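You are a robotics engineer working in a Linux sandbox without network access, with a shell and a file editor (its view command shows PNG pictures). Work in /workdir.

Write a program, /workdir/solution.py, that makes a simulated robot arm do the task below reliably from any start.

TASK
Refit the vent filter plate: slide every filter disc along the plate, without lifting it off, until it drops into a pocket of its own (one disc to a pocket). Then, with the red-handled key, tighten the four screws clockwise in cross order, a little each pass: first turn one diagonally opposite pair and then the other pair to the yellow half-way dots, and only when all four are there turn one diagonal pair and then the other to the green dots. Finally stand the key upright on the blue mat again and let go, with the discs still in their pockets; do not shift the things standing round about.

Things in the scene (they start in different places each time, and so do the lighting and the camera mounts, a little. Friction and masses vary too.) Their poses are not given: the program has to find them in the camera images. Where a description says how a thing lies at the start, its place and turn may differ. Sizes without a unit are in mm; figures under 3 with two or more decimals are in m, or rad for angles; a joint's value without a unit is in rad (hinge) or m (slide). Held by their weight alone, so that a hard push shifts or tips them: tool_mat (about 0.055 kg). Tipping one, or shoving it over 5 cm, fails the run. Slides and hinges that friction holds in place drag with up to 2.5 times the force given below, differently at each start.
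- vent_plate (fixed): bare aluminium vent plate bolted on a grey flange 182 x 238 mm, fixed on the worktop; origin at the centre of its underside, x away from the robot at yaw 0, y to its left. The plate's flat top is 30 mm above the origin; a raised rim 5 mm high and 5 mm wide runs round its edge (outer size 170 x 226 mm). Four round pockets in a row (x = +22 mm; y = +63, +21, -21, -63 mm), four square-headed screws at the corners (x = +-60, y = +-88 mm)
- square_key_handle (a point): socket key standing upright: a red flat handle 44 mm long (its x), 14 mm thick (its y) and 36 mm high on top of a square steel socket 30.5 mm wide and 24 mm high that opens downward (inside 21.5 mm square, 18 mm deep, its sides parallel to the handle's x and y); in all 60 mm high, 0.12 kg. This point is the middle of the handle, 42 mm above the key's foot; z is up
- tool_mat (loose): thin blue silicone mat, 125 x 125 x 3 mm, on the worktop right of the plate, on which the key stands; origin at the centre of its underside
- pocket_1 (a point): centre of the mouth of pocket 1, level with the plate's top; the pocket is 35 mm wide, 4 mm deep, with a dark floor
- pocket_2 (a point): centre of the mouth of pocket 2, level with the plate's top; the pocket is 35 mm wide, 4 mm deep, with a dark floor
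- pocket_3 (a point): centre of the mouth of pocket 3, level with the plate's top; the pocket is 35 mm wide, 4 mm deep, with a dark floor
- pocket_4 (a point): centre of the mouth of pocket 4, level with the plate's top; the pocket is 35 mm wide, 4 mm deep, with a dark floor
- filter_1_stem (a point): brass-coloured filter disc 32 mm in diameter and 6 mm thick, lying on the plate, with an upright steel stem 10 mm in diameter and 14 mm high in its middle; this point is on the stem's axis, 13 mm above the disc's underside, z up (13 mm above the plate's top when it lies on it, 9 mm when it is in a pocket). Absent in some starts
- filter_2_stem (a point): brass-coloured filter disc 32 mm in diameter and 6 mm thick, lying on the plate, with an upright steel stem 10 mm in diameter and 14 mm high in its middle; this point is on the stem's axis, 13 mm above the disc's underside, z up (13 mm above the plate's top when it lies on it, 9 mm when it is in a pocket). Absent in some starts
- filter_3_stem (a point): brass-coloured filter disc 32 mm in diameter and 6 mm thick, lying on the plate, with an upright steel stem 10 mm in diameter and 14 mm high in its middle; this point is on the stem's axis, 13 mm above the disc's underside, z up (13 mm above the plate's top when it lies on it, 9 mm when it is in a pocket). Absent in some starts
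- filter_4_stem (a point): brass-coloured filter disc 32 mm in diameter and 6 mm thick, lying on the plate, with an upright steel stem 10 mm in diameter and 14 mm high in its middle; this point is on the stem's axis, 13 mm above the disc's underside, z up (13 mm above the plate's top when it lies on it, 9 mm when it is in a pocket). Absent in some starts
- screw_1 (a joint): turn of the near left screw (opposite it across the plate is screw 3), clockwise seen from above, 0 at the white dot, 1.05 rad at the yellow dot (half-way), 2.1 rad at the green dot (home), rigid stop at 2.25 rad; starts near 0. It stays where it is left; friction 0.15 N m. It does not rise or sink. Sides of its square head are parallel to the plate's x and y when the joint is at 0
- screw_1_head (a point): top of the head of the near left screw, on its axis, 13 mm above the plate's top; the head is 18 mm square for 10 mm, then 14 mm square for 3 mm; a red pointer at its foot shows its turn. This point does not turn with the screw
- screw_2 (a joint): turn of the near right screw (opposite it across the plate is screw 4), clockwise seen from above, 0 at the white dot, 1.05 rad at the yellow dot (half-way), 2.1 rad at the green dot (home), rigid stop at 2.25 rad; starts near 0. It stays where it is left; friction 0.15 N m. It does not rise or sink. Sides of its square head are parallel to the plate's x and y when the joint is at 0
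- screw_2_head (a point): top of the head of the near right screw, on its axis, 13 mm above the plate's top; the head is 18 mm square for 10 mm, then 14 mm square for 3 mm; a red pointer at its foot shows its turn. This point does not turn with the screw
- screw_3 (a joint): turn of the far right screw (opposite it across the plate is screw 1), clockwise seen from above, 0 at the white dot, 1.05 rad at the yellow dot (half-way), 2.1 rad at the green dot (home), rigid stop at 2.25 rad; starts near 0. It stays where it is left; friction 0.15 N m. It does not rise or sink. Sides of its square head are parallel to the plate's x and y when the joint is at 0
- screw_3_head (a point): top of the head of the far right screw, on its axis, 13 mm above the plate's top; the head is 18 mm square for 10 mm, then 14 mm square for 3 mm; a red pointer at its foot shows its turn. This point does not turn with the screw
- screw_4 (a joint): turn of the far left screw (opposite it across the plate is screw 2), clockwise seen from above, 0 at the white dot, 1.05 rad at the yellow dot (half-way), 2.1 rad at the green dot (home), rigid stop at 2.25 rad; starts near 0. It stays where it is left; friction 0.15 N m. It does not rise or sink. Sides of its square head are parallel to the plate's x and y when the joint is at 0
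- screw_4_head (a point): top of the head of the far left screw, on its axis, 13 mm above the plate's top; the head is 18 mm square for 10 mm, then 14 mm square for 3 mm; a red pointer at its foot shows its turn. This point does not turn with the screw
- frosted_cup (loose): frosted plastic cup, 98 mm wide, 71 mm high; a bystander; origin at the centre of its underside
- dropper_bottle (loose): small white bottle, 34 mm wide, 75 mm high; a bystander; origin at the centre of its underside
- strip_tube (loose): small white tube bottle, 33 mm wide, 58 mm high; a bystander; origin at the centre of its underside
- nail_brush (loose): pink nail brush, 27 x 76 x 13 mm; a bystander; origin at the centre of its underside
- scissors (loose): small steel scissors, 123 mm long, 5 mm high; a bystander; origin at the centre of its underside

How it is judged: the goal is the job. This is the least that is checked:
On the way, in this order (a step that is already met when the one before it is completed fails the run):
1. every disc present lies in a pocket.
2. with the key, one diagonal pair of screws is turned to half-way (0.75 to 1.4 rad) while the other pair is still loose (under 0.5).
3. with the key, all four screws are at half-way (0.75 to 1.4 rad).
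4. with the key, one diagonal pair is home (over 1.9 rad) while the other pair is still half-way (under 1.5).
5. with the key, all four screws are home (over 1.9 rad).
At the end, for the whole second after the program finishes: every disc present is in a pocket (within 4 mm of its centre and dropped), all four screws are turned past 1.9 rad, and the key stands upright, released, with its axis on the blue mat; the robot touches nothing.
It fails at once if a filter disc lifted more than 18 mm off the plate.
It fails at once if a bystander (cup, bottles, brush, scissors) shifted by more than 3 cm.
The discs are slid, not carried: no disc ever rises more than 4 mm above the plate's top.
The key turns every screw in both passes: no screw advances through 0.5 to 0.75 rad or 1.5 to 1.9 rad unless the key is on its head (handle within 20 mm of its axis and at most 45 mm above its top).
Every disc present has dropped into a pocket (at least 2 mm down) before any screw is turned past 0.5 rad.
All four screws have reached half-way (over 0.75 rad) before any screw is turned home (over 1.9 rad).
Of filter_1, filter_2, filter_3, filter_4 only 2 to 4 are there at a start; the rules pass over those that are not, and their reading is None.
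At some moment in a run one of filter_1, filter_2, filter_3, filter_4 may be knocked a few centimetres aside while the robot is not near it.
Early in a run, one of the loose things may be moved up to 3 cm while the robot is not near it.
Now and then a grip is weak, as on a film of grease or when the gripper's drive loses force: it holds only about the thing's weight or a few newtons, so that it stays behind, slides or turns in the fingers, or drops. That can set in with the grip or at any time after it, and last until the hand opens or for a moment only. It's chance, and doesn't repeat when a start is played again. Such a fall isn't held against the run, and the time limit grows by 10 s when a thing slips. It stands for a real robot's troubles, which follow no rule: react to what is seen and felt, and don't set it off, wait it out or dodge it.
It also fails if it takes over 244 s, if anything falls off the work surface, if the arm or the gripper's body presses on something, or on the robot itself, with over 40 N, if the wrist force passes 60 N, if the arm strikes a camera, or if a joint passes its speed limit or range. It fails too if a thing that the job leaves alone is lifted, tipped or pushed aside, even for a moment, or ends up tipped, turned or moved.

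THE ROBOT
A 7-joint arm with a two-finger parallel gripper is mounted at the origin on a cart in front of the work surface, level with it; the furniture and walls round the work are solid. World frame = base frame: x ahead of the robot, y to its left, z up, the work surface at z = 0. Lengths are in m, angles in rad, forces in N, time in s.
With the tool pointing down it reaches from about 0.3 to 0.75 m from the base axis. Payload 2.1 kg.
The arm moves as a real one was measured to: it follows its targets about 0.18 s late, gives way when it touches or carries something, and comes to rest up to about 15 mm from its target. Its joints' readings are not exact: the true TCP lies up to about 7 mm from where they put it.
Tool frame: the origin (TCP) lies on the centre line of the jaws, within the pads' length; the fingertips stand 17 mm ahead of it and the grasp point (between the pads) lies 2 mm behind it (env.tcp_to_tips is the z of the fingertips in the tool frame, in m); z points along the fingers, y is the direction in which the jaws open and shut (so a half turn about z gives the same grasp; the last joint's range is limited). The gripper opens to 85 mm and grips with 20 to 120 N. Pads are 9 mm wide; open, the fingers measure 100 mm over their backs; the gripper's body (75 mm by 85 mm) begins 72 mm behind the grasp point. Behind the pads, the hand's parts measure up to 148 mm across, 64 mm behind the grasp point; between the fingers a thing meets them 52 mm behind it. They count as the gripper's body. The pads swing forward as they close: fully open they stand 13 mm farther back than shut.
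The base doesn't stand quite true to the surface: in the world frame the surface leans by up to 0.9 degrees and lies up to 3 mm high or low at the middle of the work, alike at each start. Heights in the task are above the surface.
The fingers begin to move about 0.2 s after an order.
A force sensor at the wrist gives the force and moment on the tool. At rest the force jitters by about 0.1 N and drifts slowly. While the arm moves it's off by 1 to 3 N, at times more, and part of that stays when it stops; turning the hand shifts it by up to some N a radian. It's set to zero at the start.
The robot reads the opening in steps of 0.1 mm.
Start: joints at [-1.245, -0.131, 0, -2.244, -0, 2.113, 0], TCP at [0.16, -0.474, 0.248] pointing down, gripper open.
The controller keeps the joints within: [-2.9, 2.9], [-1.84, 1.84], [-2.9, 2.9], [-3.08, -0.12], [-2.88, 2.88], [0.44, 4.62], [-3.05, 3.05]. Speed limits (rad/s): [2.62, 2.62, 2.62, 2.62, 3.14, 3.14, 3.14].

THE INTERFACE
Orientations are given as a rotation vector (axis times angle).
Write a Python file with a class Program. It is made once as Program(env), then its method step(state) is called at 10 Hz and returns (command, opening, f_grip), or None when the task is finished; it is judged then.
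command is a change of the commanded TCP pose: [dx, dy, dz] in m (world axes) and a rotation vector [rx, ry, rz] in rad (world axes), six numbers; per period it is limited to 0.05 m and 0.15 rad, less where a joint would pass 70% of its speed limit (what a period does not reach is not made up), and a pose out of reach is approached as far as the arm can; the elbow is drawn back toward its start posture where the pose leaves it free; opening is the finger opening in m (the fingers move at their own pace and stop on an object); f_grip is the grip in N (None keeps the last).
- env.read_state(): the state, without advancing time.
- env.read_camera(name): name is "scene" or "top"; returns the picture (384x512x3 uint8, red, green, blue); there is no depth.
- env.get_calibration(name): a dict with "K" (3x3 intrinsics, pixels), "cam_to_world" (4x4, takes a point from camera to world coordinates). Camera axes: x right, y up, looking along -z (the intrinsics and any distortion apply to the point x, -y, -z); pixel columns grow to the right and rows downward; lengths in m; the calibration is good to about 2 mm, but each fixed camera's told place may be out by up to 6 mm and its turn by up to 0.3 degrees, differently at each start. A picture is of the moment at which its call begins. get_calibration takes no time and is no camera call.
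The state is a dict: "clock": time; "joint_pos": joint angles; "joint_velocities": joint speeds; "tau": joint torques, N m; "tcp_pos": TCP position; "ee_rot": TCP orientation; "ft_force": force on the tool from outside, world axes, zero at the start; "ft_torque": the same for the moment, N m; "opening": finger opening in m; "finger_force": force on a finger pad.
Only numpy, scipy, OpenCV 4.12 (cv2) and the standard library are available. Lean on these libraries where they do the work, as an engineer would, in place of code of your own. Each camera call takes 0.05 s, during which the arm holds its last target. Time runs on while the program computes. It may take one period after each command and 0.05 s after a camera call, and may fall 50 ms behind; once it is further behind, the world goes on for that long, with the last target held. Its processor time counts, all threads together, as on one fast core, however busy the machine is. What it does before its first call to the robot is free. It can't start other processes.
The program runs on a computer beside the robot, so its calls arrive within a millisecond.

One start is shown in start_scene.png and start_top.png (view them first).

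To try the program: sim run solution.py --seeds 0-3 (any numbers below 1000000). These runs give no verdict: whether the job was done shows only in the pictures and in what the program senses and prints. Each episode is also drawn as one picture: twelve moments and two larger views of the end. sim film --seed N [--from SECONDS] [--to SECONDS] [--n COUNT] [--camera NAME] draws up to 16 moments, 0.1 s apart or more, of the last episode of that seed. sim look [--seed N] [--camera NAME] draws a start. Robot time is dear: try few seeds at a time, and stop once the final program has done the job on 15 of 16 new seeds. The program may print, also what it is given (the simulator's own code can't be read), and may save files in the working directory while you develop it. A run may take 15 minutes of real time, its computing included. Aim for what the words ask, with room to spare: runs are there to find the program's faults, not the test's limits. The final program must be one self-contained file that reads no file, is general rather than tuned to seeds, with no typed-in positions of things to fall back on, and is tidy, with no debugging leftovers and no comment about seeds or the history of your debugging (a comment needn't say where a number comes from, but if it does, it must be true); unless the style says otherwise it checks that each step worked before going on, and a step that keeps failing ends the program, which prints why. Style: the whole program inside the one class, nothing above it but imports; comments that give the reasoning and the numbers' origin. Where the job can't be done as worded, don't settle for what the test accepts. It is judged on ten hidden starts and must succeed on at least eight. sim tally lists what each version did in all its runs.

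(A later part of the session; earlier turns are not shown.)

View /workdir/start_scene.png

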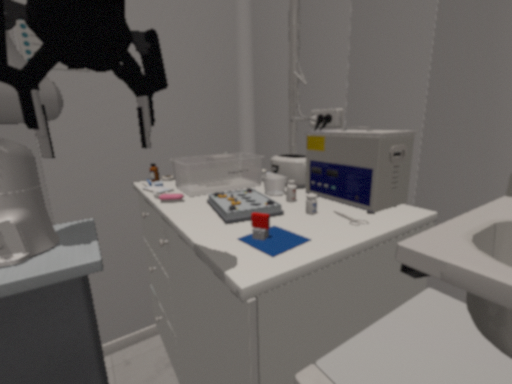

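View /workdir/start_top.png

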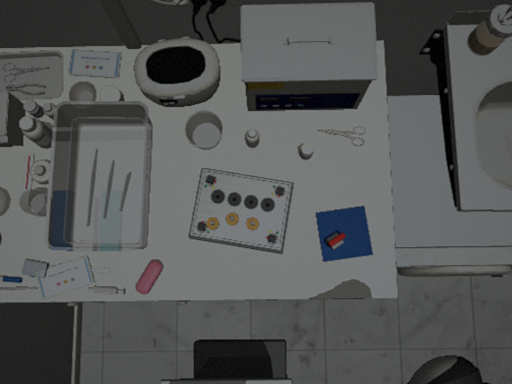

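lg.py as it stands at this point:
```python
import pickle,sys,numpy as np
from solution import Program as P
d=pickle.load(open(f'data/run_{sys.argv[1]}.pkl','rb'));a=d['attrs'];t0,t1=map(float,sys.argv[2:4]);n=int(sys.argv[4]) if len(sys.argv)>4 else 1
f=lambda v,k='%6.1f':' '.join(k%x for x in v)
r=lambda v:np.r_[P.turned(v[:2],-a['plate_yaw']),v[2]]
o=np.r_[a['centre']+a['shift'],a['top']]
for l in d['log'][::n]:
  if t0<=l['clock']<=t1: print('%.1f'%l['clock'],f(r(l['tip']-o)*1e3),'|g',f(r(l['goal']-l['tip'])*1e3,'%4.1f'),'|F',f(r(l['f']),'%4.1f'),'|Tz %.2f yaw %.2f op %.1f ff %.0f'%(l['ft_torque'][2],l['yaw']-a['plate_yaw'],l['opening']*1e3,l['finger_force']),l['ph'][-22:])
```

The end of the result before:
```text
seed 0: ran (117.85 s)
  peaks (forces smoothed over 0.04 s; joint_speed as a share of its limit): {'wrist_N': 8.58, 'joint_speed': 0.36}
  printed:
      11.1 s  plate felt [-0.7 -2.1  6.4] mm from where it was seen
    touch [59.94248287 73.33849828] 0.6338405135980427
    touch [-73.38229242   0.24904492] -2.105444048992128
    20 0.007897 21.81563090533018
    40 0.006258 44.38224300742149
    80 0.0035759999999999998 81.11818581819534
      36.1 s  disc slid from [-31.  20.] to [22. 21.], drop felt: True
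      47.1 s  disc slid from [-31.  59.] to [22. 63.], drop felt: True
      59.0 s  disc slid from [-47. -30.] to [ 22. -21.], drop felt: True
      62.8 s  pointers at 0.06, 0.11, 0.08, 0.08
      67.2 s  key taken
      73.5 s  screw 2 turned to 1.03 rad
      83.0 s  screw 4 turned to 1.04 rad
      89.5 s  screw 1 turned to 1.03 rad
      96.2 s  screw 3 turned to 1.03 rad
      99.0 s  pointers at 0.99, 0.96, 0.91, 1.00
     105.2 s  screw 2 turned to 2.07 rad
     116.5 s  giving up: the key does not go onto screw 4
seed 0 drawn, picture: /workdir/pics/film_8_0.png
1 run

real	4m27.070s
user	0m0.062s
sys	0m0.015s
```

```bash
cd /workdir; python3 lg.py 0 43 47.5 2; echo; python3 lg.py 0 66 84 2; echo;  python3 lg.py 0 105 117 3
```

```text
43.1  -31.9   59.9   27.9 |g  0.9 -1.3 -1.9 |F  0.3  0.3 -1.0 |Tz 0.00 yaw -1.48 op 25.9 ff 0 slide_disc/settle/wait
43.4  -31.8   59.8   24.0 |g  0.8 -1.3  2.0 |F -0.2  0.4 -0.2 |Tz -0.00 yaw -1.48 op 25.9 ff 0 slide_disc/tare
43.5  -31.4   59.3   23.8 |g  0.4 -0.7  0.5 |F -0.1 -0.0 -0.1 |Tz -0.00 yaw -1.48 op 25.9 ff 0 slide_disc/move
43.8  -30.8   58.4   23.9 |g -0.2  0.1 -8.3 |F -0.3 -0.1  0.3 |Tz 0.01 yaw -1.48 op 25.9 ff 0 slide_disc/move
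44.0  -30.0   57.8   22.2 |g -1.0  0.7 -12.2 |F  0.2 -0.4  0.6 |Tz 0.00 yaw -1.48 op 25.9 ff 0 slide_disc/move
44.1  -30.5   57.6   14.9 |g -0.5  0.9 -4.9 |F  0.2  0.0  0.0 |Tz -0.00 yaw -1.48 op 25.9 ff 0 slide_disc/settle/wait
44.4  -30.9   57.8   10.9 |g -0.1  0.8 -0.9 |F -0.3 -0.3 -0.3 |Tz 0.00 yaw -1.48 op 25.9 ff 0 set_jaws/set_jaws/wait
44.5  -30.9   58.1   10.7 |g -0.1  0.4 -0.7 |F  0.1 -0.3  0.0 |Tz -0.00 yaw -1.49 op 25.9 ff 0 set_jaws/set_jaws/wait
44.8  -30.8   58.7   10.8 |g -0.2 -0.2 -0.8 |F -0.2 -0.4  1.0 |Tz -0.00 yaw -1.49 op 6.4 ff 41 disc/set_jaws/set_jaws
45.0  -30.8   58.7   10.8 |g  0.2 -0.1 -1.8 |F -0.4 -0.2  2.6 |Tz 0.00 yaw -1.49 op 6.4 ff 41 slide_disc/move
45.1  -30.5   58.6   10.9 |g  3.4  0.2 -1.9 |F -0.1 -0.4  0.5 |Tz 0.00 yaw -1.49 op 6.4 ff 41 slide_disc/move
45.4  -29.1   57.7   10.9 |g  8.1  1.7 -1.9 |F -0.1 -0.4  0.4 |Tz -0.00 yaw -1.49 op 6.4 ff 41 slide_disc/move
45.5  -24.4   56.6   10.9 |g 11.2  3.5 -1.9 |F -0.4 -0.9  0.8 |Tz -0.01 yaw -1.49 op 6.4 ff 41 slide_disc/move
45.8  -17.3   57.3   11.1 |g 12.8  3.5 -2.1 |F -0.6  0.1  1.3 |Tz 0.00 yaw -1.49 op 6.4 ff 41 slide_disc/move
46.0   -9.0   59.0   11.2 |g 13.2  2.6 -2.2 |F -0.1 -0.5  1.2 |Tz -0.00 yaw -1.49 op 6.4 ff 41 slide_disc/move
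46.1   -0.1   59.6   11.4 |g 12.1  2.6 -2.4 |F -0.2 -0.2  2.1 |Tz 0.00 yaw -1.49 op 6.4 ff 41 slide_disc/move
46.4    8.3   60.2   11.5 |g  9.7  2.6 -2.5 |F -0.4 -0.7  1.4 |Tz 0.01 yaw -1.49 op 6.4 ff 41 slide_disc/move
46.5   15.4   60.8   11.6 |g  6.1  2.3 -2.6 |F -0.0 -0.2  2.4 |Tz -0.00 yaw -1.49 op 6.4 ff 41 slide_disc/move
46.8   20.2   61.7   11.3 |g  1.8  1.4 -2.3 |F  0.1 -0.1  0.3 |Tz 0.00 yaw -1.49 op 6.4 ff 41 slide_disc
47.0   21.5   63.3    7.8 |g  0.5 -0.1  1.2 |F -0.1  0.0  1.1 |Tz 0.01 yaw -1.49 op 6.4 ff 41 slide_disc/wait
47.1   22.2   63.9    7.8 |g  0.0  0.0  0.0 |F -0.2 -0.2  1.4 |Tz -0.00 yaw -1.49 op 6.4 ff 41 set_jaws/set_jaws/wait
47.4   22.2   63.9    7.8 |g  0.0 -0.0  0.1 |F -0.4 -0.7  2.9 |Tz 0.00 yaw -1.49 op 6.4 ff 41 set_jaws/set_jaws/wait

66.2  -41.2 -262.3    1.3 |g  0.0 -0.0  1.7 |F  0.4 -0.1 -0.2 |Tz 0.01 yaw -0.95 op 45.0 ff 0 set_jaws/set_jaws/wait
66.3  -40.5 -262.5    2.5 |g -0.7  0.2  0.5 |F  0.3  0.4 -0.2 |Tz -0.00 yaw -0.95 op 31.6 ff 0 _key/set_jaws/set_jaws
66.5  -39.6 -262.9    4.5 |g -1.6  0.5 -1.5 |F  0.2 -0.1 -1.1 |Tz 0.01 yaw -0.95 op 10.0 ff 100 _key/set_jaws/set_jaws
66.8  -40.2 -262.7    4.2 |g -1.0  0.4 -4.2 |F  0.3 -0.2 -0.4 |Tz 0.00 yaw -0.95 op 10.0 ff 100 take_key/touch
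67.0  -40.2 -262.7    4.1 |g -1.0  0.3 -7.1 |F  0.2 -0.2  1.3 |Tz -0.00 yaw -0.95 op 10.0 ff 100 take_key/touch
67.2  -40.2 -262.7    4.1 |g -0.9  0.4  2.3 |F -0.1  0.1  3.1 |Tz 0.01 yaw -0.95 op 10.0 ff 101 _screw/carry/rise/move
67.3  -40.9 -262.5    4.4 |g -0.3  0.1 16.5 |F  0.2 -0.2 -1.5 |Tz 0.00 yaw -0.95 op 10.0 ff 100 _screw/carry/rise/move
67.5  -43.3 -261.5   11.7 |g  2.1 -0.9 28.6 |F -0.1 -0.6 -2.1 |Tz 0.00 yaw -0.95 op 10.0 ff 100 _screw/carry/rise/move
67.8  -43.1 -261.2   30.6 |g  2.0 -1.1 24.2 |F -0.0 -0.8 -1.2 |Tz 0.00 yaw -0.95 op 10.0 ff 100 _screw/carry/rise/move
68.0  -41.8 -261.4   50.6 |g  0.6 -1.0  6.5 |F  0.5 -0.6 -0.6 |Tz 0.00 yaw -0.95 op 10.0 ff 100 turn_screw/carry/wait
68.2  -41.3 -261.5   59.3 |g -0.8  7.6 -2.2 |F  0.0 -0.3 -0.9 |Tz 0.01 yaw -0.95 op 10.0 ff 100 turn_screw/carry/move
68.3  -42.1 -256.8   57.7 |g -2.4 25.0 -0.6 |F -0.2 -0.9 -1.7 |Tz 0.00 yaw -0.93 op 10.0 ff 100 turn_screw/carry/move
68.5  -43.2 -239.8   55.2 |g -4.6 38.8  1.9 |F  0.8 -1.9 -1.5 |Tz 0.00 yaw -0.86 op 10.0 ff 100 turn_screw/carry/move
68.8  -44.9 -211.2   55.1 |g -6.6 44.7  2.0 |F  0.4  0.2 -1.0 |Tz -0.00 yaw -0.73 op 10.0 ff 100 turn_screw/carry/move
69.0  -48.0 -175.7   55.7 |g -7.1 42.5  1.4 |F -1.3 -0.6 -0.6 |Tz 0.01 yaw -0.57 op 10.0 ff 100 turn_screw/carry/move
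69.2  -52.4 -140.6   56.1 |g -5.7 34.5  1.0 |F -0.2 -0.3 -0.9 |Tz 0.01 yaw -0.41 op 10.0 ff 100 turn_screw/carry/move
69.3  -56.7 -110.9   56.3 |g -3.1 20.7  0.8 |F -2.3 -0.7 -1.3 |Tz 0.02 yaw -0.27 op 10.0 ff 100 turn_screw/carry/move
69.5  -59.8  -91.2   56.4 |g -0.2  3.2 -0.6 |F -1.2 -0.2 -1.2 |Tz 0.01 yaw -0.17 op 10.0 ff 100 turn_screw/move
69.8  -61.0  -85.0   55.8 |g  1.0 -3.0 -5.5 |F -1.1 -0.8 -1.3 |Tz 0.01 yaw -0.13 op 10.0 ff 100 turn_screw/move
70.0  -61.5  -85.9   53.0 |g  1.5 -2.1 -3.9 |F -1.2 -0.3 -1.1 |Tz 0.01 yaw -0.12 op 10.0 ff 100 turn_screw/settle/wait
70.2  -61.4  -87.6   49.3 |g  1.4 -0.4 -0.2 |F -1.0 -0.6 -1.7 |Tz 0.01 yaw -0.12 op 10.0 ff 100 turn_screw/settle
70.3  -61.0  -88.1   48.4 |g  1.0  0.1  0.7 |F -1.5 -1.0 -1.2 |Tz 0.02 yaw -0.12 op 10.0 ff 100 turn_screw/tare
70.5  -60.7  -87.9   48.4 |g  0.7 -0.1 -1.3 |F  0.1  0.0 -0.0 |Tz 0.01 yaw -0.11 op 10.0 ff 100 turn_screw/touch
70.8  -60.5  -87.8   48.2 |g  0.5 -0.2 -5.1 |F -0.1 -0.1  0.0 |Tz 0.01 yaw -0.11 op 10.0 ff 100 turn_screw/touch
71.0  -59.8  -88.2   45.6 |g -0.2  0.2 -6.5 |F  0.1 -0.5 -0.4 |Tz 0.01 yaw -0.11 op 10.0 ff 100 turn_screw/touch
71.2  -59.7  -88.3   41.0 |g -0.3  0.3 -5.9 |F -0.3 -0.0 -0.1 |Tz 0.00 yaw -0.11 op 10.0 ff 100 turn_screw/touch
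71.3  -59.7  -88.2   36.7 |g -0.3  0.2 -5.6 |F -0.3  0.4 -0.3 |Tz 0.01 yaw -0.11 op 10.0 ff 100 turn_screw/touch
71.5  -59.8  -88.1   32.8 |g -0.2  0.1 -5.7 |F -0.1 -0.1 -0.3 |Tz 0.01 yaw -0.11 op 10.0 ff 100 turn_screw/touch
71.8  -59.6  -88.1   31.8 |g -0.4  0.1 -4.7 |F -2.6  0.2  6.0 |Tz -0.00 yaw -0.11 op 10.0 ff 101 turn_screw
72.0  -59.6  -88.1   31.7 |g -0.4  0.1 -4.7 |F -1.2  0.3  4.8 |Tz 0.04 yaw -0.14 op 10.0 ff 101 turn_screw
72.2  -59.9  -88.6   31.8 |g -0.1  0.6 -4.7 |F -4.5  1.1  7.6 |Tz 0.08 yaw -0.24 op 10.0 ff 101 turn_screw
72.3  -61.0  -89.0   31.9 |g  1.0  1.0 -4.8 |F -1.7 -0.2  5.1 |Tz 0.26 yaw -0.42 op 10.0 ff 101 turn_screw
72.5  -61.0  -88.6   31.9 |g  1.0  0.6 -4.8 |F  1.5  1.9  1.6 |Tz 0.55 yaw -0.62 op 10.0 ff 102 turn_screw
72.8  -60.7  -88.3   32.0 |g  0.7  0.3 -4.9 |F  2.8  1.2 -1.6 |Tz 0.41 yaw -0.84 op 10.0 ff 101 turn_screw
73.0  -60.6  -88.3   32.0 |g  0.6  0.3 -4.9 |F  1.3  1.1 -0.7 |Tz 0.29 yaw -1.04 op 10.0 ff 101 turn_screw
73.2  -60.5  -88.3   32.0 |g  0.5  0.3 -4.9 |F  0.8  1.5  1.9 |Tz 0.29 yaw -1.18 op 10.0 ff 101 turn_screw/wait
73.3  -60.4  -88.3   31.9 |g  0.4  0.3 -4.8 |F -1.4  0.4  7.2 |Tz 0.30 yaw -1.23 op 10.0 ff 101 turn_screw/wait
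73.5  -60.4  -88.3   31.9 |g  0.4  0.3 -4.8 |F -0.9  0.6  6.0 |Tz 0.30 yaw -1.25 op 10.0 ff 101 turn_screw/move
73.8  -60.4  -88.3   31.9 |g  0.4  0.3 -4.8 |F -0.4  1.5  4.4 |Tz 0.12 yaw -1.23 op 10.0 ff 101 turn_screw/move
74.0  -60.2  -88.3   31.9 |g  0.0  0.0  1.9 |F  0.2  1.9  3.6 |Tz -0.02 yaw -1.12 op 10.0 ff 101 _screw/carry/rise/move
74.2  -60.2  -88.1   32.1 |g -0.0 -0.2 12.4 |F  1.7  1.9 -0.3 |Tz -0.02 yaw -1.08 op 10.0 ff 100 _screw/carry/rise/move
74.3  -60.1  -88.2   36.9 |g -0.1 -0.2 18.3 |F  1.5  0.5 -1.0 |Tz -0.00 yaw -1.06 op 10.0 ff 100 _screw/carry/rise/move
74.5  -59.4  -89.7   49.3 |g -0.8  1.4  7.8 |F  1.2  0.8  0.8 |Tz -0.01 yaw -1.06 op 10.0 ff 100 turn_screw/carry/wait
74.8  -59.4  -90.1   57.6 |g  4.4  9.3 -0.5 |F  1.0  0.5  0.3 |Tz 0.00 yaw -1.06 op 10.0 ff 100 turn_screw/carry/move
75.0  -58.4  -85.4   57.7 |g 17.0 24.6 -0.6 |F  0.7  0.2 -0.9 |Tz 0.01 yaw -1.03 op 10.0 ff 100 turn_screw/carry/move
75.2  -50.0  -70.3   58.6 |g 27.8 37.8 -1.5 |F  0.6  0.7 -0.6 |Tz -0.01 yaw -0.95 op 10.0 ff 100 turn_screw/carry/move
75.3  -34.0  -43.9   59.8 |g 33.8 43.6 -2.8 |F  0.0  1.1 -0.1 |Tz 0.01 yaw -0.81 op 10.0 ff 100 turn_screw/carry/move
75.5  -13.9  -11.5   60.4 |g 35.8 43.7 -3.3 |F  1.1  2.0 -0.9 |Tz 0.02 yaw -0.65 op 10.0 ff 100 turn_screw/carry/move
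75.8    7.5   21.4   60.4 |g 33.6 38.9 -3.4 |F -1.4  0.4  0.1 |Tz 0.01 yaw -0.47 op 10.0 ff 100 turn_screw/carry/move
76.0   27.7   51.4   60.1 |g 27.0 28.9 -3.0 |F  0.4 -0.0 -0.0 |Tz 0.01 yaw -0.30 op 10.0 ff 100 turn_screw/carry/move
76.2   44.2   74.5   59.2 |g 15.7 13.3 -2.1 |F  0.9  0.7 -0.2 |Tz 0.02 yaw -0.18 op 10.0 ff 100 turn_screw/carry/move
76.3   54.5   87.2   57.9 |g  5.4  0.7 -4.8 |F  0.3  0.7  0.1 |Tz 0.00 yaw -0.11 op 10.0 ff 100 turn_screw/move
76.5   58.1   89.7   55.4 |g  1.8 -1.9 -6.3 |F -0.3  0.3 -0.3 |Tz 0.01 yaw -0.09 op 10.0 ff 100 turn_screw/move
76.8   58.4   87.6   50.9 |g  1.5  0.3 -1.8 |F -0.2 -0.4 -0.3 |Tz 0.01 yaw -0.08 op 10.0 ff 100 turn_screw/settle/wait
77.0   59.4   86.8   48.8 |g  0.5  1.1  0.3 |F -0.5  0.0 -0.4 |Tz 0.00 yaw -0.08 op 10.0 ff 100 turn_screw/settle
77.2   60.4   87.3   49.0 |g -0.5  0.6  0.1 |F -0.4 -0.1 -0.4 |Tz 0.02 yaw -0.08 op 10.0 ff 100 turn_screw/tare
77.3   60.7   87.5   49.2 |g -0.8  0.3 -4.1 |F  0.2  0.0  0.3 |Tz 0.01 yaw -0.08 op 10.0 ff 100 turn_screw/touch
77.5   60.5   86.7   47.5 |g -0.6  1.2 -6.4 |F  0.1 -0.2  0.3 |Tz 0.01 yaw -0.07 op 10.0 ff 100 turn_screw/touch
77.8   61.1   86.2   44.9 |g -0.3  1.9 -5.8 |F -0.1 -0.4  4.9 |Tz 0.01 yaw -0.07 op 10.0 ff 101 turn_screw/spiral
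78.0   61.4   86.5   45.0 |g -1.1  2.5 -5.9 |F  0.2 -0.5  2.7 |Tz 0.02 yaw -0.08 op 10.0 ff 101 turn_screw/spiral
78.2   61.0   87.8   44.9 |g -1.8  1.3 -5.8 |F  0.1 -0.6  3.4 |Tz 0.01 yaw -0.08 op 10.0 ff 101 turn_screw/spiral
78.3   60.3   90.7   45.2 |g -1.9 -2.5 -6.1 |F  0.3 -1.0  2.2 |Tz 0.03 yaw -0.08 op 10.0 ff 100 turn_screw/spiral
78.5   60.3   90.5   45.2 |g -1.7 -3.7 -6.1 |F  0.3 -0.2  2.4 |Tz 0.01 yaw -0.07 op 10.0 ff 100 turn_screw/spiral
78.8   60.1   89.1   45.1 |g -0.1 -3.1 -6.0 |F -0.4  0.5  2.0 |Tz 0.02 yaw -0.07 op 10.0 ff 100 turn_screw/spiral
79.0   60.9   85.3   44.9 |g  0.6  1.4 -5.8 |F -0.2  0.4  3.1 |Tz 0.02 yaw -0.07 op 10.0 ff 100 turn_screw/spiral
79.2   61.5   84.3   45.0 |g  0.6  4.1 -5.9 |F -0.1 -0.2  2.9 |Tz 0.02 yaw -0.07 op 10.0 ff 100 turn_screw/spiral
79.3   61.2   85.9   45.1 |g -0.3  4.2 -6.0 |F  0.6 -0.6  2.1 |Tz 0.02 yaw -0.07 op 10.0 ff 100 turn_screw/spiral
79.5   60.1   89.5   45.0 |g -1.5  0.6 -5.9 |F  0.7 -0.6  2.8 |Tz 0.01 yaw -0.07 op 10.0 ff 100 turn_screw/spiral
79.8   59.8   90.7   45.2 |g -2.6 -2.3 -6.1 |F  0.6 -1.0  2.7 |Tz 0.02 yaw -0.07 op 10.0 ff 100 turn_screw/spiral
80.0   59.2   90.4   45.2 |g -1.5 -4.5 -6.1 |F  0.6  0.1  2.2 |Tz 0.02 yaw -0.08 op 10.0 ff 100 turn_screw/spiral
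80.2   58.3   88.7   45.0 |g  1.7 -3.9 -5.9 |F  0.3 -0.2 -0.1 |Tz 0.01 yaw -0.08 op 10.0 ff 100 turn_screw/spiral
80.3   58.5   85.1   43.0 |g  4.0  0.9 -3.9 |F  1.0  2.3  0.5 |Tz 0.01 yaw -0.08 op 10.0 ff 100 turn_screw/spiral
80.5   57.7   85.5   40.3 |g  5.4  3.3 -1.2 |F  0.3  0.4  0.2 |Tz 0.01 yaw -0.08 op 10.0 ff 100 turn_screw/spiral
80.8   58.3   86.1   38.4 |g  2.9  5.1  0.6 |F  0.3 -0.2  0.0 |Tz 0.02 yaw -0.08 op 10.0 ff 100 turn_screw/spiral
81.0   59.5   89.1   37.6 |g -1.4  2.0  1.5 |F  0.1 -2.4  0.6 |Tz 0.05 yaw -0.07 op 10.0 ff 100 turn_screw/spiral
81.2   59.1   89.0   35.3 |g -1.0  2.1  3.8 |F -0.8 -1.1  2.4 |Tz 0.02 yaw -0.07 op 10.0 ff 101 turn_screw
81.3   59.0   88.7   35.3 |g -0.9  2.5  3.8 |F  0.0 -0.7  1.4 |Tz 0.03 yaw -0.11 op 10.0 ff 100 turn_screw
81.5   58.9   88.0   35.3 |g -0.9  3.2  3.8 |F -1.4 -1.4  3.5 |Tz 0.07 yaw -0.22 op 10.0 ff 101 turn_screw
81.8   58.3   87.8   35.4 |g -0.3  3.4  3.7 |F -0.4 -0.7  3.5 |Tz 0.24 yaw -0.40 op 10.0 ff 101 turn_screw
82.0   58.0   87.8   35.3 |g  0.0  3.3  3.8 |F  0.1 -0.4  3.6 |Tz 0.46 yaw -0.61 op 10.0 ff 101 turn_screw
82.2   58.0   88.0   35.3 |g  0.0  3.1  3.8 |F  0.5 -0.5  2.6 |Tz 0.33 yaw -0.83 op 10.0 ff 101 turn_screw
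82.3   58.2   88.3   35.3 |g -0.2  2.8  3.8 |F  2.4 -0.2  1.6 |Tz 0.19 yaw -1.04 op 10.0 ff 101 turn_screw
82.5   58.4   88.5   35.2 |g -0.3  2.6  3.9 |F  4.1 -0.2  3.3 |Tz 0.19 yaw -1.18 op 10.0 ff 101 turn_screw/wait
82.8   58.6   88.6   35.2 |g -0.5  2.5  3.9 |F  2.0 -0.6  4.0 |Tz 0.20 yaw -1.24 op 10.0 ff 101 turn_screw/wait
83.0   58.6   88.6   35.2 |g -0.5  2.5  3.9 |F  2.0 -0.3  4.2 |Tz 0.20 yaw -1.26 op 10.0 ff 101 turn_screw/move
83.2   58.6   88.7   35.2 |g -0.5  2.5  3.9 |F  2.5 -1.0  4.3 |Tz 0.07 yaw -1.25 op 10.0 ff 101 turn_screw/move
83.3   58.6   88.7   35.2 |g  0.0  0.0  1.6 |F  1.3 -0.9  4.6 |Tz -0.04 yaw -1.13 op 10.0 ff 101 _screw/carry/rise/move
83.5   58.0   88.1   35.6 |g  0.6  0.6 10.5 |F  2.7  0.8 -0.4 |Tz 0.00 yaw -1.08 op 10.0 ff 100 _screw/carry/rise/move
83.8   58.1   88.0   40.2 |g  0.5  0.7 15.2 |F  1.8  0.6 -0.3 |Tz -0.00 yaw -1.07 op 10.0 ff 100 _screw/carry/rise/move
84.0   58.2   89.8   51.0 |g  0.4 -1.1  6.1 |F  1.6  0.9  0.3 |Tz 0.01 yaw -1.06 op 10.0 ff 100 turn_screw/carry/wait

105.0  -60.8  -88.3   31.9 |g -0.1 -0.2 -4.8 |F -0.4  2.5  2.7 |Tz 0.49 yaw -0.71 op 10.0 ff 102 turn_screw/wait
105.3  -60.7  -88.3   31.8 |g -0.1 -0.2 -4.7 |F -1.5  1.9  6.9 |Tz 0.47 yaw -0.73 op 10.0 ff 102 turn_screw/move
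105.7  -60.7  -88.3   31.8 |g  0.0  0.0  1.9 |F -0.6  2.9  4.5 |Tz 0.03 yaw -0.60 op 10.0 ff 101 _screw/carry/rise/move
106.0  -60.6  -88.3   32.7 |g -0.1 -0.0 17.9 |F  1.9  2.9 -1.6 |Tz 0.06 yaw -0.55 op 10.0 ff 100 _screw/carry/rise/move
106.2  -59.8  -89.7   48.6 |g -0.9  1.4  8.5 |F  1.2  1.6  0.0 |Tz 0.02 yaw -0.54 op 10.0 ff 100 turn_screw/carry/wait
106.5  -59.5  -88.5   58.0 |g  9.9 16.5 -0.9 |F  0.7  1.5  0.1 |Tz 0.00 yaw -0.53 op 10.0 ff 100 turn_screw/carry/move
106.8  -50.5  -69.1   58.6 |g 27.8 36.6 -1.5 |F  0.0  1.3  0.4 |Tz 0.00 yaw -0.42 op 10.0 ff 100 turn_screw/carry/move
107.2  -24.8  -27.7   60.2 |g 35.2 44.1 -3.1 |F  0.3  1.3  0.1 |Tz 0.00 yaw -0.17 op 10.0 ff 100 turn_screw/carry/move
107.5    6.9   22.0   60.4 |g 33.6 38.6 -3.3 |F  0.3 -0.1  0.0 |Tz 0.01 yaw 0.13 op 10.0 ff 100 turn_screw/carry/move
107.8   35.8   64.7   59.7 |g 22.0 21.4 -2.6 |F  0.5 -0.2  0.5 |Tz 0.03 yaw 0.39 op 10.0 ff 100 turn_screw/carry/move
108.0   53.7   87.8   57.8 |g  5.5  0.3 -4.7 |F  0.1  0.8  0.1 |Tz 0.02 yaw 0.54 op 10.0 ff 100 turn_screw/move
108.3   57.4   89.4   53.1 |g  1.8 -1.3 -4.0 |F -0.2  0.3  0.3 |Tz 0.03 yaw 0.56 op 10.0 ff 100 turn_screw/settle/wait
108.7   58.6   87.4   48.8 |g  0.6  0.7  0.3 |F -0.0 -0.2  0.0 |Tz 0.02 yaw 0.57 op 10.0 ff 100 turn_screw/tare
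109.0   59.9   87.8   49.1 |g -0.7  0.4 -4.0 |F  0.1  0.2  0.1 |Tz 0.03 yaw 0.57 op 10.0 ff 100 turn_screw/touch
109.2   59.7   87.0   45.4 |g -0.5  1.2 -6.3 |F  0.3  0.3 -0.3 |Tz 0.02 yaw 0.57 op 10.0 ff 100 turn_screw/touch
109.5   60.4   86.6   40.2 |g -0.2  1.8 -5.1 |F -1.7 -1.0  5.3 |Tz 0.05 yaw 0.58 op 10.0 ff 101 turn_screw/spiral
109.8   60.4   86.5   40.2 |g -1.3  2.9 -5.1 |F -2.1 -1.8  4.6 |Tz 0.08 yaw 0.57 op 10.0 ff 101 turn_screw/spiral
110.2   58.9   88.8   40.3 |g -1.2 -0.4 -5.2 |F  0.3 -2.4  0.8 |Tz 0.07 yaw 0.57 op 10.0 ff 100 turn_screw/spiral
110.5   58.8   88.6   40.2 |g -0.4 -2.1 -5.1 |F -0.1 -0.9  1.8 |Tz 0.03 yaw 0.57 op 10.0 ff 100 turn_screw/spiral
110.8   58.9   88.1   40.1 |g  1.9 -1.2 -5.0 |F -0.0  0.2  2.1 |Tz 0.03 yaw 0.58 op 10.0 ff 100 turn_screw/spiral
111.0   59.8   87.1   40.3 |g  1.1  2.5 -5.2 |F -0.9  0.3  2.4 |Tz 0.02 yaw 0.58 op 10.0 ff 100 turn_screw/spiral
111.3   59.7   87.5   40.2 |g -1.8  2.8 -5.2 |F -0.8 -1.2  2.7 |Tz 0.04 yaw 0.58 op 10.0 ff 100 turn_screw/spiral
111.7   58.8   88.8   40.1 |g -2.3 -1.4 -5.0 |F -0.5 -2.0  2.5 |Tz 0.06 yaw 0.57 op 10.0 ff 100 turn_screw/spiral
112.0   58.7   88.5   40.1 |g  0.6 -3.5 -5.0 |F -0.4 -0.8  2.1 |Tz 0.06 yaw 0.57 op 10.0 ff 100 turn_screw/spiral
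112.2   58.9   88.1   40.1 |g  3.5 -0.6 -5.0 |F -0.5  0.4  2.4 |Tz 0.03 yaw 0.57 op 10.0 ff 100 turn_screw/spiral
112.5   59.8   87.3   40.3 |g  0.8  4.1 -5.2 |F -0.7 -1.1  2.6 |Tz 0.03 yaw 0.57 op 10.0 ff 100 turn_screw/spiral
112.8   59.3   88.4   40.2 |g -3.3  1.9 -5.1 |F -1.3 -1.9  2.7 |Tz 0.05 yaw 0.57 op 10.0 ff 100 turn_screw/spiral
113.2   58.7   88.8   40.1 |g -2.5 -3.5 -5.0 |F  0.2 -1.6  2.3 |Tz 0.05 yaw 0.57 op 10.0 ff 100 turn_screw/spiral
113.5   58.7   88.4   40.0 |g  2.6 -4.1 -4.9 |F -0.4 -0.2  2.2 |Tz 0.06 yaw 0.57 op 10.0 ff 100 turn_screw/spiral
113.8   59.3   87.7   40.2 |g  4.3  1.8 -5.1 |F -1.3  0.0  2.8 |Tz 0.04 yaw 0.57 op 10.0 ff 100 turn_screw/spiral
114.0   59.7   87.7   40.3 |g -0.9  5.3 -5.2 |F -1.1 -1.9  3.2 |Tz 0.04 yaw 0.57 op 10.0 ff 100 turn_screw/spiral
114.3   58.8   89.0   40.1 |g -4.7 -0.1 -5.1 |F -0.1 -2.5  2.7 |Tz 0.06 yaw 0.58 op 10.0 ff 100 turn_screw/spiral
114.7   58.5   88.7   40.0 |g -1.2 -5.6 -4.9 |F  0.4 -0.2  1.8 |Tz 0.03 yaw 0.58 op 10.0 ff 100 turn_screw/spiral
115.0   58.9   87.6   40.0 |g  5.0 -2.6 -4.9 |F -0.5  0.5  2.0 |Tz 0.03 yaw 0.57 op 10.0 ff 100 turn_screw/spiral
115.2   60.1   86.8   40.3 |g  3.3  5.4 -5.2 |F -1.7 -0.8  3.0 |Tz 0.05 yaw 0.57 op 10.0 ff 101 turn_screw/spiral
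115.5   59.7   88.2   40.3 |g -3.7  5.2 -5.3 |F -2.1 -3.1  4.1 |Tz 0.06 yaw 0.57 op 10.0 ff 101 turn_screw/spiral
115.8   58.6   89.0   40.1 |g -5.5 -2.9 -5.1 |F  0.4 -2.6  1.7 |Tz 0.06 yaw 0.57 op 10.0 ff 100 turn_screw/spiral
116.2   58.3   88.3   39.9 |g  1.5 -6.8 -4.8 |F  0.0  0.2  1.7 |Tz 0.02 yaw 0.57 op 10.0 ff 100 turn_screw/spiral
116.5   59.8   85.4   40.2 |g  6.2  1.9 -5.1 |F -1.9  0.4  3.0 |Tz 0.04 yaw 0.57 op 10.0 ff 100 turn_screw/spiral
```

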